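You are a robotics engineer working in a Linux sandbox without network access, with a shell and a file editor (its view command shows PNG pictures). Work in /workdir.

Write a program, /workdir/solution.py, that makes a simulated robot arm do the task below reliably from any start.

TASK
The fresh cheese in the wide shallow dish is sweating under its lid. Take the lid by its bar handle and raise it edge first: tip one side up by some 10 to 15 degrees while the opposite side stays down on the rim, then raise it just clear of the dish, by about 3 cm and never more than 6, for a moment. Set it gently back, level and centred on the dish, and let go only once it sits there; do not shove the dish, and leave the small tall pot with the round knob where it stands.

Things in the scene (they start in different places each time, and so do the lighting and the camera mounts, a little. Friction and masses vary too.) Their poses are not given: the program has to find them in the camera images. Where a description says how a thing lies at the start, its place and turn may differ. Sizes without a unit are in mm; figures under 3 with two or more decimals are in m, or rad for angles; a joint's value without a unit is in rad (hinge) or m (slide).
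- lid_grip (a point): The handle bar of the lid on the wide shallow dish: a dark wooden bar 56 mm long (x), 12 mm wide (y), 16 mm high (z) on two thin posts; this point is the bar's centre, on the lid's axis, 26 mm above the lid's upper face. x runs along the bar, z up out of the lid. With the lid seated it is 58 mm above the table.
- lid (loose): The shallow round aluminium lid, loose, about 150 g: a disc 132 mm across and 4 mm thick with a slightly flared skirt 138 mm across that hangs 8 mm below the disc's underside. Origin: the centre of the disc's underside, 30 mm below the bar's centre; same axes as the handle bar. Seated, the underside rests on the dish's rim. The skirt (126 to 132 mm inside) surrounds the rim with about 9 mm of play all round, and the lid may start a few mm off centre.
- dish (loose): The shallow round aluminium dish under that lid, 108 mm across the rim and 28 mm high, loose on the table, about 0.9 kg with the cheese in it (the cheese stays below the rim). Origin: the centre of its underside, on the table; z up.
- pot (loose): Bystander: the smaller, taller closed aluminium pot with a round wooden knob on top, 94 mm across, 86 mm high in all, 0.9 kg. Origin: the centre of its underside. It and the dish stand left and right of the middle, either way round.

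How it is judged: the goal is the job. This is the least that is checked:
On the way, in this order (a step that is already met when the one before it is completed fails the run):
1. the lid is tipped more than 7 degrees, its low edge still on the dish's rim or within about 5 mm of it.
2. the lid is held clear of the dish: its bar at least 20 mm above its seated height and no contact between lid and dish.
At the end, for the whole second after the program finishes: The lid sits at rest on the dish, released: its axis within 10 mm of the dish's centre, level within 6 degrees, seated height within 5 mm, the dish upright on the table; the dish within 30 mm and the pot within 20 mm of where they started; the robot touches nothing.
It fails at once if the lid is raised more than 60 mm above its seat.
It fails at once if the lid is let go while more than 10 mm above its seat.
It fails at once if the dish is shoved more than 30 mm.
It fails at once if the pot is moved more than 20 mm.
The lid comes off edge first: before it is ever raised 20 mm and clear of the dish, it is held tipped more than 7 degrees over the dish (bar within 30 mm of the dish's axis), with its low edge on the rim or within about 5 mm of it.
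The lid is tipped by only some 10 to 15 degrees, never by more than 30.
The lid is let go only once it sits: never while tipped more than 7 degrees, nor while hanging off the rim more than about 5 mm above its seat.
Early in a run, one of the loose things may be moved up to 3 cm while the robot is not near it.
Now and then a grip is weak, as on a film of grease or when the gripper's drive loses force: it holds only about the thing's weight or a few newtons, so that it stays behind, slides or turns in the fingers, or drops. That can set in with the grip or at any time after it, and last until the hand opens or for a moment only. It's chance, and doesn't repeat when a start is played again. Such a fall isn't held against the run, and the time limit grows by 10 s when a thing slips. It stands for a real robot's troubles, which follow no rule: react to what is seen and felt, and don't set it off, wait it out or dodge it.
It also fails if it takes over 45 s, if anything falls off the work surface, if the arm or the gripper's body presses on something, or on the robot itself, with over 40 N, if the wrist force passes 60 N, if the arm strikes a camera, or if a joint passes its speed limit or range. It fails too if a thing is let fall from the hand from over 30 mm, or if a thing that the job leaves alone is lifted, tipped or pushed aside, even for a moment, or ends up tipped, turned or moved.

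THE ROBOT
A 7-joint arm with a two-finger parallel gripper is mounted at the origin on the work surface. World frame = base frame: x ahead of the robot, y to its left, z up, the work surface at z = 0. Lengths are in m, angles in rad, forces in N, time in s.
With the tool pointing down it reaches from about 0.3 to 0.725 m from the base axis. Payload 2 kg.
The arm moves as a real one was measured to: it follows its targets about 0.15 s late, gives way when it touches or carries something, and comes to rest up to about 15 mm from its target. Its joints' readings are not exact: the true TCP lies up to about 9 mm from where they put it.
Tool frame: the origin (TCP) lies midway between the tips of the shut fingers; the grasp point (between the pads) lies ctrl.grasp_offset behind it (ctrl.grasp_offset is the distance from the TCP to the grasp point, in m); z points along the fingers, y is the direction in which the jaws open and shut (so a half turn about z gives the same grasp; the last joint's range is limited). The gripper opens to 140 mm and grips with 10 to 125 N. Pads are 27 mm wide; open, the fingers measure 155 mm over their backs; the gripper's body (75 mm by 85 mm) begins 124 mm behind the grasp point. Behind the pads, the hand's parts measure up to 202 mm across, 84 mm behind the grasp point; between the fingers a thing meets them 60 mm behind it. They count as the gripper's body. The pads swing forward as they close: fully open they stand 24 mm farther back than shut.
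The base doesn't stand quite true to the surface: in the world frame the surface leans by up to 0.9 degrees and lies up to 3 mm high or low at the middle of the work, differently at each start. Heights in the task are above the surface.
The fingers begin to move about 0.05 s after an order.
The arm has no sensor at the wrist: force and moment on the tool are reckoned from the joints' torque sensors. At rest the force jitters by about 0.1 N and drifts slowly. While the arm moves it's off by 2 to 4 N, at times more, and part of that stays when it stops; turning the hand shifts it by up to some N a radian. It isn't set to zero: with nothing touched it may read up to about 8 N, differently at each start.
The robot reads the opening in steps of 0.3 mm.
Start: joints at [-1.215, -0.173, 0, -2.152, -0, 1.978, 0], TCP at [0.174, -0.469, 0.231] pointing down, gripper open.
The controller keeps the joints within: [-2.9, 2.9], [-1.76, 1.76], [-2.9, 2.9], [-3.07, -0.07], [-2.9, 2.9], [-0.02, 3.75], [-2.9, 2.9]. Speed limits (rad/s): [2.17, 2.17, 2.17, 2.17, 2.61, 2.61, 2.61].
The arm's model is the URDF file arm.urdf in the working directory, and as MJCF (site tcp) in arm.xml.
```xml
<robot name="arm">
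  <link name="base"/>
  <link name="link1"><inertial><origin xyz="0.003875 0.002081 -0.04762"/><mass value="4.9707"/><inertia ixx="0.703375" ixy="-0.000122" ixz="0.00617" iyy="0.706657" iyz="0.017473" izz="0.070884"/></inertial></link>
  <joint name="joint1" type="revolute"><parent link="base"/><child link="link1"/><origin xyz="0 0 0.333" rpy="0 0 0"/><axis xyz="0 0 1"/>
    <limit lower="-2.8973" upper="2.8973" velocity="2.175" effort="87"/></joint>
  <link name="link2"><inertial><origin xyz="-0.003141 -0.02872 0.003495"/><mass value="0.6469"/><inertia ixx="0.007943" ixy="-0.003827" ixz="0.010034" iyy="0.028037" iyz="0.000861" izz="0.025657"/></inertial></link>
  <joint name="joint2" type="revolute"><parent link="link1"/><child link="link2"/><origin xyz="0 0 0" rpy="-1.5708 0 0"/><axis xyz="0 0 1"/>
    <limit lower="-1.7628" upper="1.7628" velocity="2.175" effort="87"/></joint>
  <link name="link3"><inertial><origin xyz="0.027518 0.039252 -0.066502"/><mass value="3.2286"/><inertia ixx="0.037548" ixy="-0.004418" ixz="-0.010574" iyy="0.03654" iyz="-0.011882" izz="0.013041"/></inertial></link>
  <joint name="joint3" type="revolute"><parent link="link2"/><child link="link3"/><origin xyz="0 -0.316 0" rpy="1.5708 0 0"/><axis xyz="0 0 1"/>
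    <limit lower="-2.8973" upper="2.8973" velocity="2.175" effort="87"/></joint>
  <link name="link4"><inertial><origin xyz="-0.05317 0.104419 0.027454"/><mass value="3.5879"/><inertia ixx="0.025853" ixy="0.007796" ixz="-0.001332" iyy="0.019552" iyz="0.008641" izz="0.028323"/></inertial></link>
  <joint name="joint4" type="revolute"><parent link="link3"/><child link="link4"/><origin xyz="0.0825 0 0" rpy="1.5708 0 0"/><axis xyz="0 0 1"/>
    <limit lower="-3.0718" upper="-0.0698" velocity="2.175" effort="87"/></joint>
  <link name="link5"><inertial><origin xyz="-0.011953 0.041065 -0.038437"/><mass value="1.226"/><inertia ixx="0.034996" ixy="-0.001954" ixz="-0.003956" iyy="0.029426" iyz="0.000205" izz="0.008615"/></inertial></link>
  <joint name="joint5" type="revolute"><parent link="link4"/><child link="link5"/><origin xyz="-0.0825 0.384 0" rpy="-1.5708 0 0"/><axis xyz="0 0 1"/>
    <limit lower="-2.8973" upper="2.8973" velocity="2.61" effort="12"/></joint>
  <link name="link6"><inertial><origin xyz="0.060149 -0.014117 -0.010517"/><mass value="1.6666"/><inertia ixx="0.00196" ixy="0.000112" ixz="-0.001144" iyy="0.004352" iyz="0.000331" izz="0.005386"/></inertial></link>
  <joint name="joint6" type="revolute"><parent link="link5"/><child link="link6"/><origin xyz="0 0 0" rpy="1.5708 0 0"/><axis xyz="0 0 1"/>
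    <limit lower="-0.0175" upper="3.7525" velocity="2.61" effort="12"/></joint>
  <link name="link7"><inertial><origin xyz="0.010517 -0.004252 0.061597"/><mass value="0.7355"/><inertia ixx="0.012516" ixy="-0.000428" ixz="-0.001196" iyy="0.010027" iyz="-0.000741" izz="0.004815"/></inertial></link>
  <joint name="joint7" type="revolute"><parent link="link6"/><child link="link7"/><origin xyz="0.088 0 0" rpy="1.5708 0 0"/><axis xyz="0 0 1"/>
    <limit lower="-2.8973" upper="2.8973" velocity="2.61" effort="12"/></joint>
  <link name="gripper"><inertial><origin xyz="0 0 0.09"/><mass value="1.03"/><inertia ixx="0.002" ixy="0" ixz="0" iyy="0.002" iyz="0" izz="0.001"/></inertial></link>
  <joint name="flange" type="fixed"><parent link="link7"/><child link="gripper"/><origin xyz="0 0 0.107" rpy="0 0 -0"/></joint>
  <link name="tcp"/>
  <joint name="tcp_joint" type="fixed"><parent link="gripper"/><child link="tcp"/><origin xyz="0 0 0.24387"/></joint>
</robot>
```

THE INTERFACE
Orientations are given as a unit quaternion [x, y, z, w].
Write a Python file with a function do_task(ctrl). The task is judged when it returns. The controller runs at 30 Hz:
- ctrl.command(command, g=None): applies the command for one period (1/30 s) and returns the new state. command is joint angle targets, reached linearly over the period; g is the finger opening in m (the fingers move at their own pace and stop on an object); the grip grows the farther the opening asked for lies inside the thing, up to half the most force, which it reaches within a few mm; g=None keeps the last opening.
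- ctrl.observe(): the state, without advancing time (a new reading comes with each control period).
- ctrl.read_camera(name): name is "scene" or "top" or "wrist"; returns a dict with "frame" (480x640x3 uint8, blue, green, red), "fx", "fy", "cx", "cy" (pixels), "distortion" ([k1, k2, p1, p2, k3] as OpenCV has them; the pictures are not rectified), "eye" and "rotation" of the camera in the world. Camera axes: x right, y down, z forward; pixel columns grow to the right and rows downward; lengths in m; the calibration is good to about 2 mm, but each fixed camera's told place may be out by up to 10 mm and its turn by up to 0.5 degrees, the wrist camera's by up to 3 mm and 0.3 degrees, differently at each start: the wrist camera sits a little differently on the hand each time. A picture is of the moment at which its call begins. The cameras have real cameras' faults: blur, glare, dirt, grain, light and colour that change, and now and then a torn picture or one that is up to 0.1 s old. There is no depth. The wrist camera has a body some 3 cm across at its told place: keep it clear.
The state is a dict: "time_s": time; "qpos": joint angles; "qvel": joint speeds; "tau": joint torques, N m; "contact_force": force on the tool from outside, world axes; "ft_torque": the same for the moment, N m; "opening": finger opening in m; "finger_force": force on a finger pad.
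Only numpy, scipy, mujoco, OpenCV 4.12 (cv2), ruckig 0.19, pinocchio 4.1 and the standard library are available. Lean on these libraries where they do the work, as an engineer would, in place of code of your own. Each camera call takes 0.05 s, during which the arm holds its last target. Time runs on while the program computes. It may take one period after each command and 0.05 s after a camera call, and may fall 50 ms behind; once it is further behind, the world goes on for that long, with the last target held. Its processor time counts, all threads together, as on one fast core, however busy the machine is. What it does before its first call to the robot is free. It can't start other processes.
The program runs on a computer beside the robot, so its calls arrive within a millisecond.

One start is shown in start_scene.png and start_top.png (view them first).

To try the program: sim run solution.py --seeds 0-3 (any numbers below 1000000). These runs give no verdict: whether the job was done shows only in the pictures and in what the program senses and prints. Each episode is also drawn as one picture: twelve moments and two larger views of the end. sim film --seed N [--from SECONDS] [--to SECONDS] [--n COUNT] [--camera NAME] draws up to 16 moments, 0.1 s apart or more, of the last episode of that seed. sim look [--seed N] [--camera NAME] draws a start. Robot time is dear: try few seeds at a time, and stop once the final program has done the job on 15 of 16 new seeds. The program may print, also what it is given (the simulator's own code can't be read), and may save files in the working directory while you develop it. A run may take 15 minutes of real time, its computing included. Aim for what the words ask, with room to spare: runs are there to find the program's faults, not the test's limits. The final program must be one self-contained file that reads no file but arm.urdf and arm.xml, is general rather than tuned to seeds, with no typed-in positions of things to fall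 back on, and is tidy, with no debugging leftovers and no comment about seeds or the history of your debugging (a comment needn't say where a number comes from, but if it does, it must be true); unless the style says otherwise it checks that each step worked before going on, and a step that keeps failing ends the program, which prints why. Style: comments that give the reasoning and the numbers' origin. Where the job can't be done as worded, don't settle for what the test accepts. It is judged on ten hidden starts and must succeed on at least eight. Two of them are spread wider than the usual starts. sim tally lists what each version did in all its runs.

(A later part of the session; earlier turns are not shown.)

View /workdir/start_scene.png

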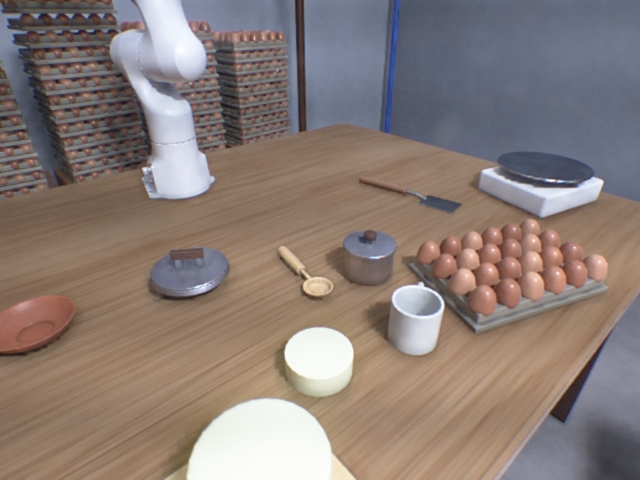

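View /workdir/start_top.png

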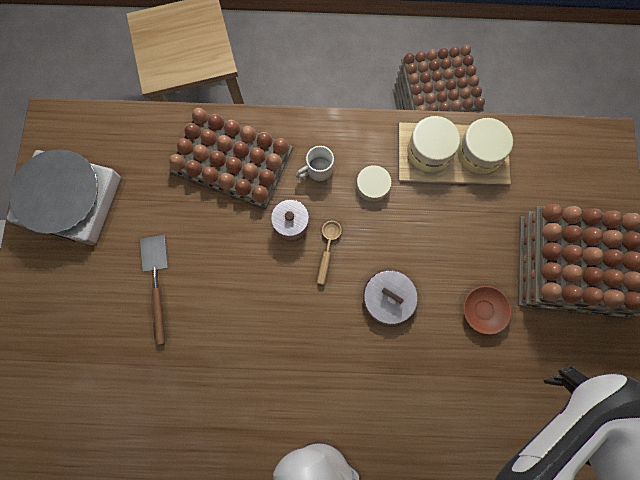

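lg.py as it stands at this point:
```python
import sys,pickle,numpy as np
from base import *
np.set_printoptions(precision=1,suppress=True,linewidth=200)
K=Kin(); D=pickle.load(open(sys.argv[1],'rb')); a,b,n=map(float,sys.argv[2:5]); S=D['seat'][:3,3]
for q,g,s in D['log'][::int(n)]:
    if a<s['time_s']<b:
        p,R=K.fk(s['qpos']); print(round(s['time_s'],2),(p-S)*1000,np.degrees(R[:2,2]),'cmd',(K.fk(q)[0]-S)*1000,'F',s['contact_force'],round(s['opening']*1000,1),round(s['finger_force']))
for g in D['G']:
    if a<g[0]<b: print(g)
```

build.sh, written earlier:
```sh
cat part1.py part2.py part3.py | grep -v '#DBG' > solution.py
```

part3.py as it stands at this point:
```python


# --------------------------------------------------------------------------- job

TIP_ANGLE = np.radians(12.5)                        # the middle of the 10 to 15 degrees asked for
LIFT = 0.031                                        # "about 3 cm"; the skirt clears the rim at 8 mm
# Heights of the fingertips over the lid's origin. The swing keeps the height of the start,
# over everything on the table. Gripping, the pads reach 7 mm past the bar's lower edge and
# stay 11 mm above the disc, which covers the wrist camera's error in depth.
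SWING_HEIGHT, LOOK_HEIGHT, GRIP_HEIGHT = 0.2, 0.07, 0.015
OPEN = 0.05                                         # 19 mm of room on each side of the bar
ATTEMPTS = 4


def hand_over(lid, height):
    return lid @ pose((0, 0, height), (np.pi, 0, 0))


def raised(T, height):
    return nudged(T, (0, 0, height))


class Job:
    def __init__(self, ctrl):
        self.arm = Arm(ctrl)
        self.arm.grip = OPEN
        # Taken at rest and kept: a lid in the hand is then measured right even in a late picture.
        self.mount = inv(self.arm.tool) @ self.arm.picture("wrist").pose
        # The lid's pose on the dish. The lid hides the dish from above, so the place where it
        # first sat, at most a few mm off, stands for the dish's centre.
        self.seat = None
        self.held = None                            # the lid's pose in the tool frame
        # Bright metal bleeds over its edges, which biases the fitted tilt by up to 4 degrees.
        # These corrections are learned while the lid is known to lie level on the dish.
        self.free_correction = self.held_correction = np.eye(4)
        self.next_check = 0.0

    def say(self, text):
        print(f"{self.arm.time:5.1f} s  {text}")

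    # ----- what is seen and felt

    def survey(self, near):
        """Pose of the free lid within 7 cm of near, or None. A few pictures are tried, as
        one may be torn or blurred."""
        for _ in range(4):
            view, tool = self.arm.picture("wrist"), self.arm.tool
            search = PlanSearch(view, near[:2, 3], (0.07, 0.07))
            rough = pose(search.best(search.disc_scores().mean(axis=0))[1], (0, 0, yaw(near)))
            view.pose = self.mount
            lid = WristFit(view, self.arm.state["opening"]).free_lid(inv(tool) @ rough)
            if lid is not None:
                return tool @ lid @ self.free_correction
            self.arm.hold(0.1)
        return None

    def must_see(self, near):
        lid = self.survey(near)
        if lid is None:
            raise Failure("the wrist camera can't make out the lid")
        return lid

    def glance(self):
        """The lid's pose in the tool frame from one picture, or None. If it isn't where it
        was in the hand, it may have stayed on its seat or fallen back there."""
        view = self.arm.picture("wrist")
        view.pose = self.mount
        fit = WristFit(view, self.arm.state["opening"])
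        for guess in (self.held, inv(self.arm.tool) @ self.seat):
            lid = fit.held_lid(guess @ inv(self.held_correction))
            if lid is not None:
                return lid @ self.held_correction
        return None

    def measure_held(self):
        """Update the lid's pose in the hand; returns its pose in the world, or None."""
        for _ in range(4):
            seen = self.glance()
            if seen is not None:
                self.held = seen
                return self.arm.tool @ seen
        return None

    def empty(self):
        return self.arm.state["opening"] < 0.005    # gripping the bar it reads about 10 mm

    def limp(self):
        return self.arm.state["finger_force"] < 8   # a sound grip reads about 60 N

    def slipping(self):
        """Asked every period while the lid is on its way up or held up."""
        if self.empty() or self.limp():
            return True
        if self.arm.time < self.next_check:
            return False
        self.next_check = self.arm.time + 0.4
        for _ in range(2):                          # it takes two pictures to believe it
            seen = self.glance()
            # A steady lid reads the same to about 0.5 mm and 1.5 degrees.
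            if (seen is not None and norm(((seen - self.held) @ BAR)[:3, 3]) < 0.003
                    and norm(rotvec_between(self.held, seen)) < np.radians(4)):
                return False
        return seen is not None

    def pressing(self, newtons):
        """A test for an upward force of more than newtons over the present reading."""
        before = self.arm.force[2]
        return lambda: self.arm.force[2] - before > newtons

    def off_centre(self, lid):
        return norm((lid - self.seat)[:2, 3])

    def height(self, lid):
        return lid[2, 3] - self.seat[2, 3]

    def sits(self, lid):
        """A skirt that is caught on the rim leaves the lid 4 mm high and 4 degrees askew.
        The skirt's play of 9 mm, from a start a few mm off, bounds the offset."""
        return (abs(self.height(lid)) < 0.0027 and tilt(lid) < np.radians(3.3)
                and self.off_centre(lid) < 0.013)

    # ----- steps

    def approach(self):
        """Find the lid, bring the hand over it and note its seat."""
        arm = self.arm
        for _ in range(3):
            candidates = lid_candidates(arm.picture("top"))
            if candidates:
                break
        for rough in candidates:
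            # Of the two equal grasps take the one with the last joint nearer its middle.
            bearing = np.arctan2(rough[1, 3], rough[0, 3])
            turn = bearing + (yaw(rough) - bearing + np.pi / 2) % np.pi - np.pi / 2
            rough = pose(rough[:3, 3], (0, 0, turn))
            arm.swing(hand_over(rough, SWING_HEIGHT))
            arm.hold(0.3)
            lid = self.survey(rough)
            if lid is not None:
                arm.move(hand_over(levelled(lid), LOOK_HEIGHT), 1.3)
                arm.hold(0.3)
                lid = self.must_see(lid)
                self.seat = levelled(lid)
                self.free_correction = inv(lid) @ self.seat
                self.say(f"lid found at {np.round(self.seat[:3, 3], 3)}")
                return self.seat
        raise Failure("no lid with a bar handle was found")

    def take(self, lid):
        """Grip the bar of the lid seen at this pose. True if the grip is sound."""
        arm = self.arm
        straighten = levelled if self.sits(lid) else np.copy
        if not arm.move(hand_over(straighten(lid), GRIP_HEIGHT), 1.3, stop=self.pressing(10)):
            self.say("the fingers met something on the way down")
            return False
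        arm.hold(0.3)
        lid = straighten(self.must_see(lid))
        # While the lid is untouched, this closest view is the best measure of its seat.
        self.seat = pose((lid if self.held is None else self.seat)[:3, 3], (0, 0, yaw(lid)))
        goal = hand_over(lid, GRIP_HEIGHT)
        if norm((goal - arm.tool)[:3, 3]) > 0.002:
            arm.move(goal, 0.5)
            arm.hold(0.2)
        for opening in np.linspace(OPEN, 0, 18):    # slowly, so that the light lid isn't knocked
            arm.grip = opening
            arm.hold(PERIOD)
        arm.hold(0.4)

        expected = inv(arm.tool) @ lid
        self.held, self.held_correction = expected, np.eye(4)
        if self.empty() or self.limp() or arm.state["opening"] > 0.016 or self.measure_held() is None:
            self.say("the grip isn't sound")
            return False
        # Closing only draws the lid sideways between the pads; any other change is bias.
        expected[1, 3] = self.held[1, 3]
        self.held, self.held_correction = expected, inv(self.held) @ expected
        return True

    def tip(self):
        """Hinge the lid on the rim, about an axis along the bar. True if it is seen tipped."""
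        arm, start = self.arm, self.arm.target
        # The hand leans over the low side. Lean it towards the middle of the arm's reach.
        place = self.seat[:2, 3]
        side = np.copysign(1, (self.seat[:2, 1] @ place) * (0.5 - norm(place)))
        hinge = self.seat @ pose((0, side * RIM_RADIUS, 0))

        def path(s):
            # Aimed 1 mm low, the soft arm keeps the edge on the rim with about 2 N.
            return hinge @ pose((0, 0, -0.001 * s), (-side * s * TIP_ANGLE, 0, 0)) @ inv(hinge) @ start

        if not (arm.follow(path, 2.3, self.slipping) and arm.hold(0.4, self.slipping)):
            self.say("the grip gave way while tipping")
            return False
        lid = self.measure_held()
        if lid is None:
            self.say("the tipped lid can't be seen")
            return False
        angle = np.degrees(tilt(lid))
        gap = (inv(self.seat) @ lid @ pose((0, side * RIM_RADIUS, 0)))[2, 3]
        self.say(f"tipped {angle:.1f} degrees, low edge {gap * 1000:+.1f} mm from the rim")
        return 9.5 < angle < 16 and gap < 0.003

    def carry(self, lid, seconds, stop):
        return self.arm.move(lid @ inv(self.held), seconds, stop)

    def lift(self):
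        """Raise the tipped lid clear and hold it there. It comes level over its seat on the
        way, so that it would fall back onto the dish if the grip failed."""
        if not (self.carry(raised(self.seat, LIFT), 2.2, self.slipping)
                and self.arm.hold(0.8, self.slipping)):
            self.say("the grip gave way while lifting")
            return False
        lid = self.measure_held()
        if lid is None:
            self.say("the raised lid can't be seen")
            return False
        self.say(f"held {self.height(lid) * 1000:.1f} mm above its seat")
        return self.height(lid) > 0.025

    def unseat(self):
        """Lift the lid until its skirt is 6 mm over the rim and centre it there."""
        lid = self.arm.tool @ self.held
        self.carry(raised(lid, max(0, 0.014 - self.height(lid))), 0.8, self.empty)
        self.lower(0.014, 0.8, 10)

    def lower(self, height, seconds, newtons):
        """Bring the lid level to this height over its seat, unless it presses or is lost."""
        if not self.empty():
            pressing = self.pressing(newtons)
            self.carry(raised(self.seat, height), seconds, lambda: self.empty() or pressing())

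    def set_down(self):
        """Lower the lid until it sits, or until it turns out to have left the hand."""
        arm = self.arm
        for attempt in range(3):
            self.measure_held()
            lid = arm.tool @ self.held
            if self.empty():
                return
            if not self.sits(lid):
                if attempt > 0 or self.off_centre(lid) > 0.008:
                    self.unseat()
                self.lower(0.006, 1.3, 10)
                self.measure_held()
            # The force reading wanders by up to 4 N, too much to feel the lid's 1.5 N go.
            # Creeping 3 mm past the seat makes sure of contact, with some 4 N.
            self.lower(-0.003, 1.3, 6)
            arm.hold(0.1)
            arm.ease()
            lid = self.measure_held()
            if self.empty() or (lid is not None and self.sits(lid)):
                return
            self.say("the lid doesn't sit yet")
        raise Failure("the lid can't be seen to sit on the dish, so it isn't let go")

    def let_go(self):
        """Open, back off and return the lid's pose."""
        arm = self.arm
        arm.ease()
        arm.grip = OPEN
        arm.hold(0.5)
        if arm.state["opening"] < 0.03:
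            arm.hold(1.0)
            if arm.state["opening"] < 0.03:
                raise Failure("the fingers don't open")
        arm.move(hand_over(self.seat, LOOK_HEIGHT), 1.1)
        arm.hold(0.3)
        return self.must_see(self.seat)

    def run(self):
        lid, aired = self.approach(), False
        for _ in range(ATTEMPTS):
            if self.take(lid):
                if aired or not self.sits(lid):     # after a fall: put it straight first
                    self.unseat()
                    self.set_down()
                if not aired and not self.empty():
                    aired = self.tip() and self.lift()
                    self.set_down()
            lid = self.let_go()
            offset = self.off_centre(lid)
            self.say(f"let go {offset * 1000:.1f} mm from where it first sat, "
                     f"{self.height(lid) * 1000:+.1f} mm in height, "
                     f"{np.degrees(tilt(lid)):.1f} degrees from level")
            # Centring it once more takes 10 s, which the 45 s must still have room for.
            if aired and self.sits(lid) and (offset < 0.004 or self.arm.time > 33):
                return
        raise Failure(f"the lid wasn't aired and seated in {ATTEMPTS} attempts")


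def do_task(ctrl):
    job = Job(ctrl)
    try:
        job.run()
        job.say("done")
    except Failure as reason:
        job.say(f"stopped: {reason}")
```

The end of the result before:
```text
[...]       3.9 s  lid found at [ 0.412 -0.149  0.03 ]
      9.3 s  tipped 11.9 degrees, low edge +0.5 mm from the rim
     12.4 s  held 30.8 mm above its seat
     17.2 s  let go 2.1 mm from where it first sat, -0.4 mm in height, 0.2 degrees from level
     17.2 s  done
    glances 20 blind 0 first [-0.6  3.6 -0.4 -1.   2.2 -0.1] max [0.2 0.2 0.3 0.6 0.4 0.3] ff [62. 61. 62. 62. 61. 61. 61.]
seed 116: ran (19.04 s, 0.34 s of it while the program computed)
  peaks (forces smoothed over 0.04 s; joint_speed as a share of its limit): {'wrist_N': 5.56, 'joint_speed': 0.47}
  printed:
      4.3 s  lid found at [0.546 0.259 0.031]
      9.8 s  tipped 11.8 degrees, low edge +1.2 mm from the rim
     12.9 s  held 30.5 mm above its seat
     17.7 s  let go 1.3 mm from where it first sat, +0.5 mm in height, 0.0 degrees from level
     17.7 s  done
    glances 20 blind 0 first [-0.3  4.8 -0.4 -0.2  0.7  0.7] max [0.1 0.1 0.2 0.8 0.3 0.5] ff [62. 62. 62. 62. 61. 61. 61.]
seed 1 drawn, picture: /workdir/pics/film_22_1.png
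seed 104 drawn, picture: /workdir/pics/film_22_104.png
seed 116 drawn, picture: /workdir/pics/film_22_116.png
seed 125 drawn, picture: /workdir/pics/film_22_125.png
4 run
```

```bash
cd /workdir; python - <<'E'
s=open('part3.py').read()
a='''        def path(s):
            # Aimed 1 mm low, the soft arm keeps the edge on the rim with about 2 N.
            return hinge @ pose((0, 0, -0.001 * s), (-side * s * TIP_ANGLE, 0, 0)) @ inv(hinge) @ start
'''
assert a in s
s=s.replace(a,'''        # Closing the fingers may have drawn the lid off centre, which is undone on the way.
        centred = self.seat @ inv(self.held)

        def path(s):
            # Aimed 1 mm low, the soft arm keeps the edge on the rim with about 2 N.
            turn = pose((0, 0, -0.001 * s), (-side * s * TIP_ANGLE, 0, 0))
            return hinge @ turn @ inv(hinge) @ blend(start, centred, s)
''')
open('part3.py','w').write(s)
E
sh build.sh
cat > inj.py <<'E'
import sys
delay,dur,gap,fake=sys.argv[1:5]
inj=f'''
    c0=r.command; o0=r.observe; S=dict(t=None,over=False,on=False)
    def fake(st):
        if S['on'] and {fake}: st=dict(st,finger_force=61.,opening=.0094)
        return st
    def cmd(q,g=None):
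        t=ctrl.observe()['time_s']
        if g==0 and S['t'] is None: S['t']=t
        if S['t'] is not None and g>.02: S['over']=True
        S['on']=S['t'] is not None and not S['over'] and {delay}<t-S['t']<{delay}+{dur}
        return fake(c0(q,{gap} if S['on'] else g))
    r.command=cmd; r.observe=lambda: fake(o0())
'''
open(sys.argv[5],'w').write(open('dev.py').read().replace('    #INJ\n',inj))
E
python inj.py 5.8 0.4 0.02 False i1.py; python inj.py 0.6 99 0.0125 True i2.py; python inj.py 4.2 99 0.0125 True i3.py; python inj.py 6.9 99 0.013 True i4.py
sim run i1.py --seeds 4;sim run i2.py --seeds 5; sim run i3.py --seeds 6; sim run i4.py --seeds 7
```

```text
seed 4: ran (30.37 s, 0.3 s of it while the program computed)
  peaks (forces smoothed over 0.04 s; joint_speed as a share of its limit): {'wrist_N': 3.18, 'joint_speed': 0.38}
  printed:
      5.0 s  lid found at [0.617 0.101 0.028]
     10.4 s  tipped 12.5 degrees, low edge -2.3 mm from the rim
     13.1 s  the grip gave way while lifting
     15.7 s  let go 1.4 mm from where it first sat, +0.2 mm in height, 0.2 degrees from level
     21.1 s  tipped 12.0 degrees, low edge -1.6 mm from the rim
     24.2 s  held 30.9 mm above its seat
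     29.0 s  let go 1.4 mm from where it first sat, +0.6 mm in height, 0.2 degrees from level
     29.0 s  done
    glances 38 blind 0 first [-1.9  1.  -1.7 -0.2  4.2  0.2] max [ 7.8  1.3 30.5  0.5 11.1  0.9] ff [26. 26. 26. 26. 26.  0. 62. 62. 62. 62. 62. 62. 62.]
seed 4 drawn, picture: /workdir/pics/film_23_4.png
1 run
seed 5: ran (26.06 s, 0.34 s of it while the program computed)
  peaks (forces smoothed over 0.04 s; joint_speed as a share of its limit): {'wrist_N': 5.21, 'joint_speed': 0.38}
  printed:
      4.5 s  lid found at [ 0.409 -0.22   0.023]
      8.2 s  the grip gave way while tipping
     11.3 s  let go 0.4 mm from where it first sat, -0.2 mm in height, 0.1 degrees from level
     16.8 s  tipped 12.0 degrees, low edge +0.2 mm from the rim
     19.9 s  held 30.2 mm above its seat
     24.7 s  let go 0.3 mm from where it first sat, -0.1 mm in height, 0.1 degrees from level
     24.7 s  done
    glances 27 blind 0 first [-1.1  0.4 -1.   0.1  2.6  0.1] max [1.4 0.5 5.9 3.1 2.2 0.4] ff [62. 61. 61. 62. 62. 62. 62. 62. 62.]
seed 5 drawn, picture: /workdir/pics/film_24_5.png
1 run
seed 6: ran (30.19 s, 0.36 s of it while the program computed)
  peaks (forces smoothed over 0.04 s; joint_speed as a share of its limit): {'wrist_N': 4.96, 'joint_speed': 0.38}
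  printed:
      5.0 s  lid found at [0.497 0.113 0.033]
     10.5 s  tipped 12.4 degrees, low edge +0.6 mm from the rim
     12.0 s  the grip gave way while lifting
     15.5 s  let go 2.4 mm from where it first sat, +0.1 mm in height, 0.1 degrees from level
     20.9 s  tipped 12.7 degrees, low edge +0.7 mm from the rim
     24.0 s  held 30.0 mm above its seat
     28.8 s  let go 1.3 mm from where it first sat, -0.2 mm in height, 0.1 degrees from level
     28.8 s  done
    glances 36 blind 0 first [-0.7  1.1 -0.6 -0.   1.3 -0.3] max [ 1.3  1.6 25.6  3.2  2.7  0.5] ff [62. 62. 62. 62. 61. 61. 62. 62. 62. 62. 62. 62.]
seed 6 drawn, picture: /workdir/pics/film_25_6.png
1 run
seed 7: ran (19.43 s, 0.27 s of it while the program computed)
  peaks (forces smoothed over 0.04 s; joint_speed as a share of its limit): {'wrist_N': 3.61, 'joint_speed': 0.38}
  printed:
      4.8 s  lid found at [ 0.552 -0.197  0.028]
     10.3 s  tipped 12.1 degrees, low edge -1.3 mm from the rim
     13.3 s  held 30.7 mm above its seat
     18.1 s  let go 1.7 mm from where it first sat, +0.3 mm in height, 0.1 degrees from level
     18.1 s  done
    glances 20 blind 0 first [-0.5  1.7 -0.2  0.5  1.1 -0.5] max [0.5 0.6 5.6 0.5 0.1 0.4] ff [62. 62. 61. 61. 61. 61. 61.]
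seed 7 drawn, picture: /workdir/pics/film_26_7.png
1 run
```

```bash
cd /workdir; cat > inj2.py <<'E'
import sys
inj=f'''
    l0=job.lift
    def lift():
        job.lift=l0; job.carry(raised(job.seat,.025),1.5,None); job.carry(job.seat@pose(({sys.argv[1]},{sys.argv[2]},.025)),.7,None)
        job.arm.grip=.03; job.arm.hold(.5); job.arm.grip=0; job.arm.hold(.5); return False
    job.lift=lift
'''
open(sys.argv[3],'w').write(open('dev.py').read().replace('    #INJ\n',inj))
E
python inj2.py 0.0 0.02 i5.py; python inj2.py -0.022 0.0 i6.py; sim run i5.py --seeds 8; sim run i6.py --seeds 9; sim film --seed 1 --from 6 --to 17 --n 12 --camera scene
```

```text
seed 8: ran (34.79 s, 0.33 s of it while the program computed)
  peaks (forces smoothed over 0.04 s; joint_speed as a share of its limit): {'wrist_N': 5.47, 'joint_speed': 0.41}
  printed:
      4.3 s  lid found at [0.474 0.112 0.029]
     10.5 s  tipped 12.1 degrees, low edge +0.2 mm from the rim
     20.1 s  let go 2.2 mm from where it first sat, -0.0 mm in height, 0.2 degrees from level
     25.6 s  tipped 12.2 degrees, low edge +0.2 mm from the rim
     28.6 s  held 30.1 mm above its seat
     33.4 s  let go 1.5 mm from where it first sat, -0.1 mm in height, 0.3 degrees from level
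     33.4 s  done
    glances 32 blind 0 first [-2.3  2.7 -0.9  0.3  3.5 -0.1] max [ 2.6  1.9 20.4  3.   3.6  0.7] ff [61. 61. 61. 61. 62. 62. 62. 62. 62. 62. 62.]
seed 8 drawn, picture: /workdir/pics/film_27_8.png
1 run
seed 9: ran (33.53 s, 0.3 s of it while the program computed)
  peaks (forces smoothed over 0.04 s; joint_speed as a share of its limit): {'wrist_N': 3.58, 'joint_speed': 0.41}
  printed:
      3.9 s  lid found at [ 0.632 -0.192  0.028]
      9.3 s  tipped 11.6 degrees, low edge +0.0 mm from the rim
     18.9 s  let go 1.1 mm from where it first sat, +0.2 mm in height, 0.1 degrees from level
     24.4 s  tipped 11.7 degrees, low edge +0.2 mm from the rim
     27.5 s  held 30.6 mm above its seat
     32.2 s  let go 1.7 mm from where it first sat, +0.2 mm in height, 0.2 degrees from level
     32.2 s  done
    glances 32 blind 0 first [-0.   0.8 -0.1 -1.3  0.3 -0.2] max [ 5.9  0.9 24.4  1.2  5.7  0.6] ff [62. 62. 62. 62. 62. 62. 62. 62. 61. 61. 61.]
seed 9 drawn, picture: /workdir/pics/film_28_9.png
1 run
picture: /workdir/pics/part_0_1.png
```

View /workdir/pics/part_0_1.png

```bash
cd /workdir; sed -i 's/\.025/.033/g' inj2.py; python inj2.py 0.014 0.016 i5.py;  sim run i5.py --seeds 10-11
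```

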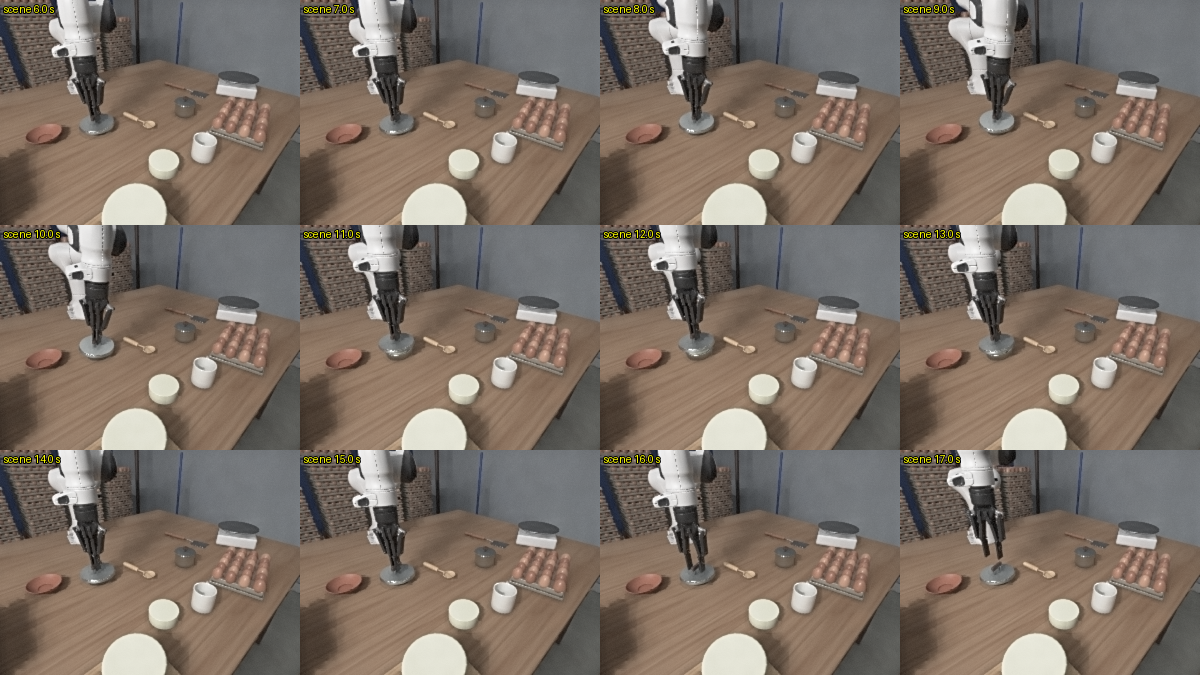

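```text
seed 10: ran (46.73 s, 0.37 s of it while the program computed)
  peaks (forces smoothed over 0.04 s; joint_speed as a share of its limit): {'wrist_N': 5.13, 'joint_speed': 0.41}
  printed:
      3.9 s  lid found at [0.547 0.032 0.028]
      9.3 s  tipped 11.4 degrees, low edge +0.8 mm from the rim
     14.7 s  let go 22.7 mm from where it first sat, +2.3 mm in height, 5.9 degrees from level
     25.3 s  tipped 11.6 degrees, low edge +0.7 mm from the rim
     27.2 s  the grip gave way while lifting
     32.0 s  let go 2.4 mm from where it first sat, +0.3 mm in height, 0.3 degrees from level
     37.5 s  tipped 11.9 degrees, low edge +1.4 mm from the rim
     40.6 s  held 29.9 mm above its seat
     45.4 s  let go 2.2 mm from where it first sat, +0.5 mm in height, 0.4 degrees from level
     45.4 s  done
    glances 54 blind 4 first [-1.   4.4 -0.4 -0.7  1.8 -0. ] max [0.8 4.5 4.3 1.1 1.9 0.8] ff [40. 40. 40.  0.  0. 61. 62. 62. 62. 61. 67. 68. 62. 62. 63. 62. 62. 62.]
seed 11: ran (34.33 s, 0.4 s of it while the program computed)
  peaks (forces smoothed over 0.04 s; joint_speed as a share of its limit): {'wrist_N': 7.13, 'joint_speed': 0.47}
  printed:
      4.3 s  lid found at [0.392 0.248 0.022]
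      9.8 s  tipped 11.9 degrees, low edge -0.3 mm from the rim
     15.2 s  let go 27.2 mm from where it first sat, +1.7 mm in height, 5.3 degrees from level
     25.4 s  tipped 11.0 degrees, low edge +0.9 mm from the rim
     28.5 s  held 30.9 mm above its seat
     32.9 s  let go 2.9 mm from where it first sat, +0.4 mm in height, 0.1 degrees from level
     32.9 s  done
    glances 36 blind 4 first [-2.  -0.1 -0.5 -0.7  3.5 -0. ] max [0.7 0.8 0.3 1.3 3.6 0.4] ff [62. 62. 62.  0.  0. 61. 61. 62. 62. 61. 61. 61.]
seed 10 drawn, picture: /workdir/pics/film_30_10.png
seed 11 drawn, picture: /workdir/pics/film_30_11.png
2 run
```

```bash
cd /workdir; python lg.py d/r_0.547* 15 31 6
```

```text
15.07 [ 0.5  0.5 66.5] [-0.  -0.6] cmd [11.4  0.9 56.6] F [2.  1.3 1.2] 50.1 0
15.27 [ 1.4  5.5 54.9] [-0.3 -1.8] cmd [15.4  7.  41.8] F [1.9 0.7 2.6] 50.1 0
15.47 [ 4.6 12.7 39.2] [-0.7 -3.4] cmd [18.6 13.4 27.2] F [ 2.5 -0.3  2.4] 50.1 0
15.67 [ 7.8 19.  24.6] [-1.1 -4.7] cmd [19.5 18.2 18.3] F [2.  1.2 0.6] 50.1 0
15.87 [ 9.6 22.6 17. ] [-1.4 -5.5] cmd [15.7 19.  17.4] F [ 2.4 -0.6  1.4] 50.1 0
16.07 [10.2 23.1 16.7] [-1.3 -5.6] cmd [ 9.1 21.5 20.6] F [ 0.6 -1.2  2.3] 50.1 0
16.27 [10.2 23.1 16.7] [-1.3 -5.6] cmd [ 8.5 21.1 20.8] F [ 0.6 -1.   2. ] 50.1 0
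16.52 [10.2 23.1 16.8] [-1.3 -5.6] cmd [ 7.7 24.5 23.2] F [ 1.2 -0.4  1.3] 50.1 0
16.72 [ 8.4 22.1 19.1] [-1.2 -5.5] cmd [ 7.9 24.8 24. ] F [1.3 1.1 2.4] 50.1 0
16.92 [ 7.8 21.6 20.6] [-1.  -5.5] cmd [ 8.9 21.9 21.3] F [1.7 0.5 3.5] 50.1 0
17.12 [ 7.8 21.6 20.6] [-1.  -5.5] cmd [ 9.6 22.5 20.4] F [1.7 0.3 3.6] 50.1 0
17.32 [ 7.8 21.9 20.6] [-1.  -5.5] cmd [10.2 23.  19.4] F [1.7 0.3 2.9] 33.5 0
17.52 [ 7.6 22.4 20.3] [-1.  -5.5] cmd [11.  23.2 18.6] F [1.5 0.4 2.2] 16.0 0
17.72 [ 7.8 22.8 20.3] [-1.  -5.5] cmd [11.6 23.1 17.8] F [1.8 0.1 2.9] 9.4 62
17.92 [ 7.8 22.9 20.3] [-1.  -5.5] cmd [12.3 23.  17. ] F [ 1.8 -0.   3.4] 9.4 62
18.17 [ 8.1 22.9 20.3] [-1.  -5.5] cmd [ 8.3 23.4 18.7] F [ 0.9 -0.1  4. ] 9.4 62
18.37 [ 8.2 23.2 20.3] [-1.  -5.5] cmd [ 4.7 24.6 23.1] F [ 2.  -0.4  3.1] 9.4 62
18.57 [ 8.  23.7 20.9] [-1.1 -5.5] cmd [ 4.5 24.2 30.2] F [ 0.7 -0.2 -0.8] 9.4 61
18.77 [10.1 23.5 24.6] [-1.1 -5.5] cmd [ 4.  23.8 35.1] F [ 0.7 -0.5 -0.5] 9.4 61
18.97 [11.  23.2 27.9] [-1.  -5.6] cmd [ 9.9 24.7 34. ] F [-0.2  0.5  0.1] 9.4 61
19.17 [ 9.  23.7 27.8] [-1.1 -5. ] cmd [ 5.3 18.6 35.8] F [ 1.7  1.  -0.5] 9.4 61
19.37 [ 4.3 14.6 29.2] [-0.6 -2.7] cmd [-0.   7.3 37.1] F [ 2.   0.9 -0.8] 9.4 61
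19.57 [-1.9  0.3 31.1] [-0.1 -0.4] cmd [-1.6  3.4 36.3] F [ 2.3 -0.9 -0.7] 9.4 61
19.82 [-4.1  1.1 31.3] [0.1 0.1] cmd [ 0.2  2.8 33.4] F [0.3 1.  1. ] 9.4 61
20.02 [-4.2  3.  31.3] [0.1 0.1] cmd [ 4.9  4.5 29.8] F [0.8 0.1 0.4] 9.4 61
20.22 [-3.3  3.6 29.5] [0.2 0.3] cmd [ 5.8  4.8 27.3] F [ 1.6 -0.5  2.7] 9.4 61
20.42 [-2.5  3.5 26.3] [0.2 0.4] cmd [ 6.   4.1 25.7] F [0.8 1.8 1.6] 9.4 61
20.62 [-1.6  2.7 25. ] [0.3 0.5] cmd [ 5.7  3.7 24.1] F [0.9 0.9 2.7] 9.4 61
20.82 [-1.3  2.9 23.9] [0.3 0.6] cmd [ 4.9  2.5 23.2] F [0.7 0.6 1.5] 9.4 61
21.02 [-1.7  2.9 23.1] [0.3 0.6] cmd [ 0.8 -0.3 25.6] F [1.5 0.1 1.2] 9.4 61
21.27 [-1.7  2.9 23.1] [0.3 0.6] cmd [ 5.  -2.7 22.8] F [ 1.4 -0.3  1.1] 9.4 61
21.47 [-1.4  0.3 22.6] [0.4 0.1] cmd [ 5.8 -2.6 20.2] F [2.  0.2 0.1] 9.4 61
21.67 [-1.8  0.4 19.9] [ 0.4 -0. ] cmd [ 5.4 -1.5 17.8] F [1.4 0.3 2.4] 9.4 61
21.87 [-2.1  1.5 17.5] [0.5 0. ] cmd [ 5.4 -1.2 15.5] F [1.9 0.3 0.8] 9.4 61
22.07 [-1.5  1.3 17.1] [ 0.5 -0. ] cmd [ 5.2 -0.6 13.2] F [ 1.4 -0.2  3.3] 9.4 62
22.27 [-1.4  1.2 17. ] [ 0.6 -0.1] cmd [ 3.5  0.5 11.9] F [ 1.5 -0.4  5.2] 9.4 62
22.47 [-1.4  1.2 17. ] [ 0.6 -0.1] cmd [-2.4  2.7 13.3] F [ 1.5 -0.3  5.4] 9.4 62
22.77 [-1.5  1.2 16.9] [ 0.6 -0.1] cmd [ 0.3 -3.1 18.6] F [ 1.6 -0.5  5.8] 9.4 62
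22.97 [-1.4  1.3 17. ] [ 0.6 -0.4] cmd [ 0.5 -3.3 19.6] F [ 0.1 -0.4  4.9] 9.4 62
23.22 [-1.3  1.4 17.6] [ 1.  -1.2] cmd [ 0.2 -3.  21.4] F [1.5 0.1 4.2] 9.4 62
23.42 [-1.3  2.4 19.1] [ 1.6 -2.6] cmd [-0.3 -2.3 23.2] F [ 1.8 -0.6  4.8] 9.4 62
23.67 [-1.7  3.6 21.1] [ 2.4 -4.6] cmd [-0.9 -1.4 25.4] F [2.8 0.1 2.8] 9.4 62
23.92 [-2.5  5.  23.4] [ 3.3 -6.9] cmd [-2.7 -0.6 27.3] F [3.  0.2 4.1] 9.4 62
24.12 [-2.8  5.8 24.9] [ 3.9 -8.4] cmd [-9.4 -3.2 29.4] F [ 2.3 -0.4  4.8] 9.4 62
24.37 [-3.2  6.8 26.4] [  4.6 -10. ] cmd [-10.1  -2.3  29.7] F [2.7 0.1 5.1] 9.4 62
24.57 [-3.2  7.1 27. ] [  4.8 -10.6] cmd [-9.7 -1.2 28.9] F [2.6 0.4 6.1] 9.4 62
24.82 [-3.1  7.2 27.2] [  4.9 -10.9] cmd [-6.1  3.6 25.4] F [1.6 0.9 7.7] 9.4 62
25.02 [-3.1  7.2 27.2] [  4.9 -10.9] cmd [-7.   4.8 24.6] F [1.7 0.9 7.6] 9.4 62
25.27 [-3.1  7.2 27.2] [  4.9 -10.9] cmd [-7.5  4.6 24.2] F [1.8 0.8 7.7] 9.4 62
25.57 [-3.2  7.4 27.1] [  4.9 -10.9] cmd [-12.5   5.2  26.4] F [3.2 0.5 6.6] 9.4 62
25.77 [-4.3  7.5 26.6] [  4.6 -10.5] cmd [-14.3   4.1  28.8] F [2.8 0.1 5.1] 9.4 62
26.02 [-6.9  6.6 25.8] [ 3.8 -9.4] cmd [-13.1   4.1  33.2] F [2.8 0.8 2.7] 9.4 62
26.22 [-7.5  4.9 27. ] [ 3.1 -8. ] cmd [-10.7   4.6  39.4] F [ 3.1  1.2 -0. ] 9.4 61
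26.47 [-4.1  4.  35.2] [ 2.6 -5.9] cmd [-10.    5.   44.7] F [1.  0.8 0.3] 9.4 61
26.67 [-4.4  3.8 39. ] [ 1.9 -4. ] cmd [-7.7  4.7 47.2] F [ 1.9  1.3 -1.7] 9.4 61
26.92 [-3.   2.1 43.4] [ 1.3 -2.2] cmd [-4.8  5.3 48.1] F [ 0.8 -0.9 -0.5] 8.8 67
27.12 [-2.7  2.3 46.1] [ 0.9 -1.1] cmd [-4.2  4.3 49.7] F [ 1.6  0.3 -0.5] 8.8 67
27.47 [-2.6  1.7 47.3] [ 0.7 -0.5] cmd [ 4.   3.1 45.9] F [ 1.5  1.3 -0.1] 8.8 67
27.67 [-2.7  2.  45.4] [ 0.8 -0.4] cmd [ 4.2  4.7 42.2] F [1.5 0.6 0.3] 8.8 67
27.87 [-2.8  2.8 41. ] [ 0.9 -0.3] cmd [ 4.6  4.8 36.9] F [ 2.7 -0.4  1. ] 8.8 67
28.07 [-2.4  3.5 35.3] [ 0.9 -0.1] cmd [ 4.6  4.3 31.3] F [3.1 1.7 1.2] 8.8 67
28.27 [-2.3  2.6 29.7] [0.9 0.1] cmd [ 4.3  4.  27.9] F [3.2 0.2 1.5] 8.8 67
28.47 [-2.3  2.5 26.9] [0.9 0.2] cmd [ 4.3  2.9 27.2] F [2.1 2.2 1.3] 8.8 67
28.72 [-2.3  2.6 26.7] [0.9 0.2] cmd [-0.3  0.7 30. ] F [2.1 2.4 0.8] 8.8 67
28.92 [-2.3  2.5 26.7] [0.9 0.2] cmd [ 5.7 -1.1 26.3] F [2.1 2.1 0.3] 8.8 67
29.12 [-2.4  1.5 26. ] [ 0.8 -0.2] cmd [ 6.3 -1.  23.7] F [1.7 0.3 0.5] 8.8 67
29.32 [-2.5  1.8 23.1] [ 0.8 -0.1] cmd [ 6.7 -0.6 20.8] F [1.5 0.2 1.1] 8.8 67
29.52 [-1.9  1.7 20.9] [ 0.8 -0.1] cmd [ 6.6 -0.1 18.6] F [1.3 1.1 2.4] 8.8 67
29.72 [-1.8  1.7 20.8] [ 0.8 -0. ] cmd [ 5.7  0.8 16.3] F [0.5 0.5 5. ] 8.8 68
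29.92 [-1.8  1.7 20.7] [ 0.8 -0. ] cmd [-0.7  3.1 17.5] F [0.2 0.4 5.9] 8.8 68
30.17 [-1.9  1.7 20.7] [ 0.8 -0. ] cmd [-1.8  1.7 20.7] F [1.9 0.7 2.6] 11.3 21
30.37 [-2.4  1.7 20.2] [ 0.7 -0. ] cmd [-1.5  1.7 21.1] F [2.5 0.1 2.4] 50.1 0
30.57 [-2.4  1.7 20.2] [ 0.7 -0. ] cmd [-1.2  1.7 21.3] F [2.4 0.  2.6] 50.1 0
30.77 [-2.4  1.7 20.2] [ 0.7 -0. ] cmd [-7.3  4.7 28. ] F [1.8 0.4 2.6] 50.1 0
30.97 [-1.3  2.3 23.6] [0.6 0.1] cmd [-8.2  4.4 41.5] F [0.7 1.3 2.4] 50.1 0
(18.1, array([-0.3,  2.3, -0.3, -0.3,  1.7, -0.2]), 0.00939, 61.802955865859985)
(19.75, array([ 0.3, -0.2,  0.4, -0.2, -0.5, -0.1]), 0.00939, 61.34636163711548)
(21.1, array([-0.1,  0.2, -0.1,  0.3,  0.2,  0.2]), 0.00939, 61.34761333465576)
(22.55, array([-0. , -0.1, -0.1, -0.4,  0. ,  0. ]), 0.00939, 61.87739968299866)
(22.6333, array([-0.,  0., -0.,  0.,  0.,  0.]), 0.00939, 61.89010262489319)
(23.05, array([-0. ,  0.1,  0. ,  0.5,  0.1,  0.1]), 0.00939, 61.76840543746948)
(23.4667, array([-0. ,  0.1, -0.1,  0.6,  0.1, -0. ]), 0.00939, 61.761049032211304)
(23.8833, array([ 0.2,  0.2,  0.1,  0.7, -0.4, -0.2]), 0.00939, 61.80135726928711)
(24.3, array([ 0.3,  0.2,  0.1,  0.8, -0.5, -0.3]), 0.00939, 61.88024640083313)
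(24.7167, array([-0.1,  0.2, -0.4,  0.8,  0.4, -0.1]), 0.00939, 62.05297350883484)
(25.1333, array([-0.1,  0.2, -0.3,  0.9,  0.3, -0.1]), 0.00939, 62.06554787501746)
(25.3167, array([ 0.1,  0.2, -0.1,  0.9, -0.1, -0.2]), 0.00939, 62.078111637911206)
(25.5333, array([-0.2,  0. , -0.2,  0. ,  0.4, -0. ]), 0.00939, 62.047433853149414)
(25.95, array([-0. ,  0. ,  0. , -0.2,  0.1, -0.1]), 0.00939, 61.650835275650024)
(26.3667, array([ 0.2, -0.1,  0.3, -0.5, -0.5, -0.1]), 0.00939, 61.36229753494263)
(26.7833, array([ 0.1, -0.1,  0.4, -0.9, -0.1, -0.2]), 0.011268, 17.01584279537201)
(27.2, array([ 0.1,  0.4,  4.3, -0.2, -0.4, -0.8]), 0.008764000000000001, 67.1676242351532)
(27.25, array([ 0.1,  0.3,  4.3, -0.3, -0.4, -0.7]), 0.008764000000000001, 67.17082858085632)
(27.3, array([ 0.1,  0.3,  4.3, -0.4, -0.4, -0.7]), 0.008764000000000001, 67.17257380485535)
(28.65, array([-0.2, -0.1, -0.2, -0.1,  0.2, -0.5]), 0.008764000000000001, 67.22715497016907)
(30.1, array([-0. , -0.2, -0.2, -0.2, -0. , -0. ]), 0.008764000000000001, 67.75347590446472)
```

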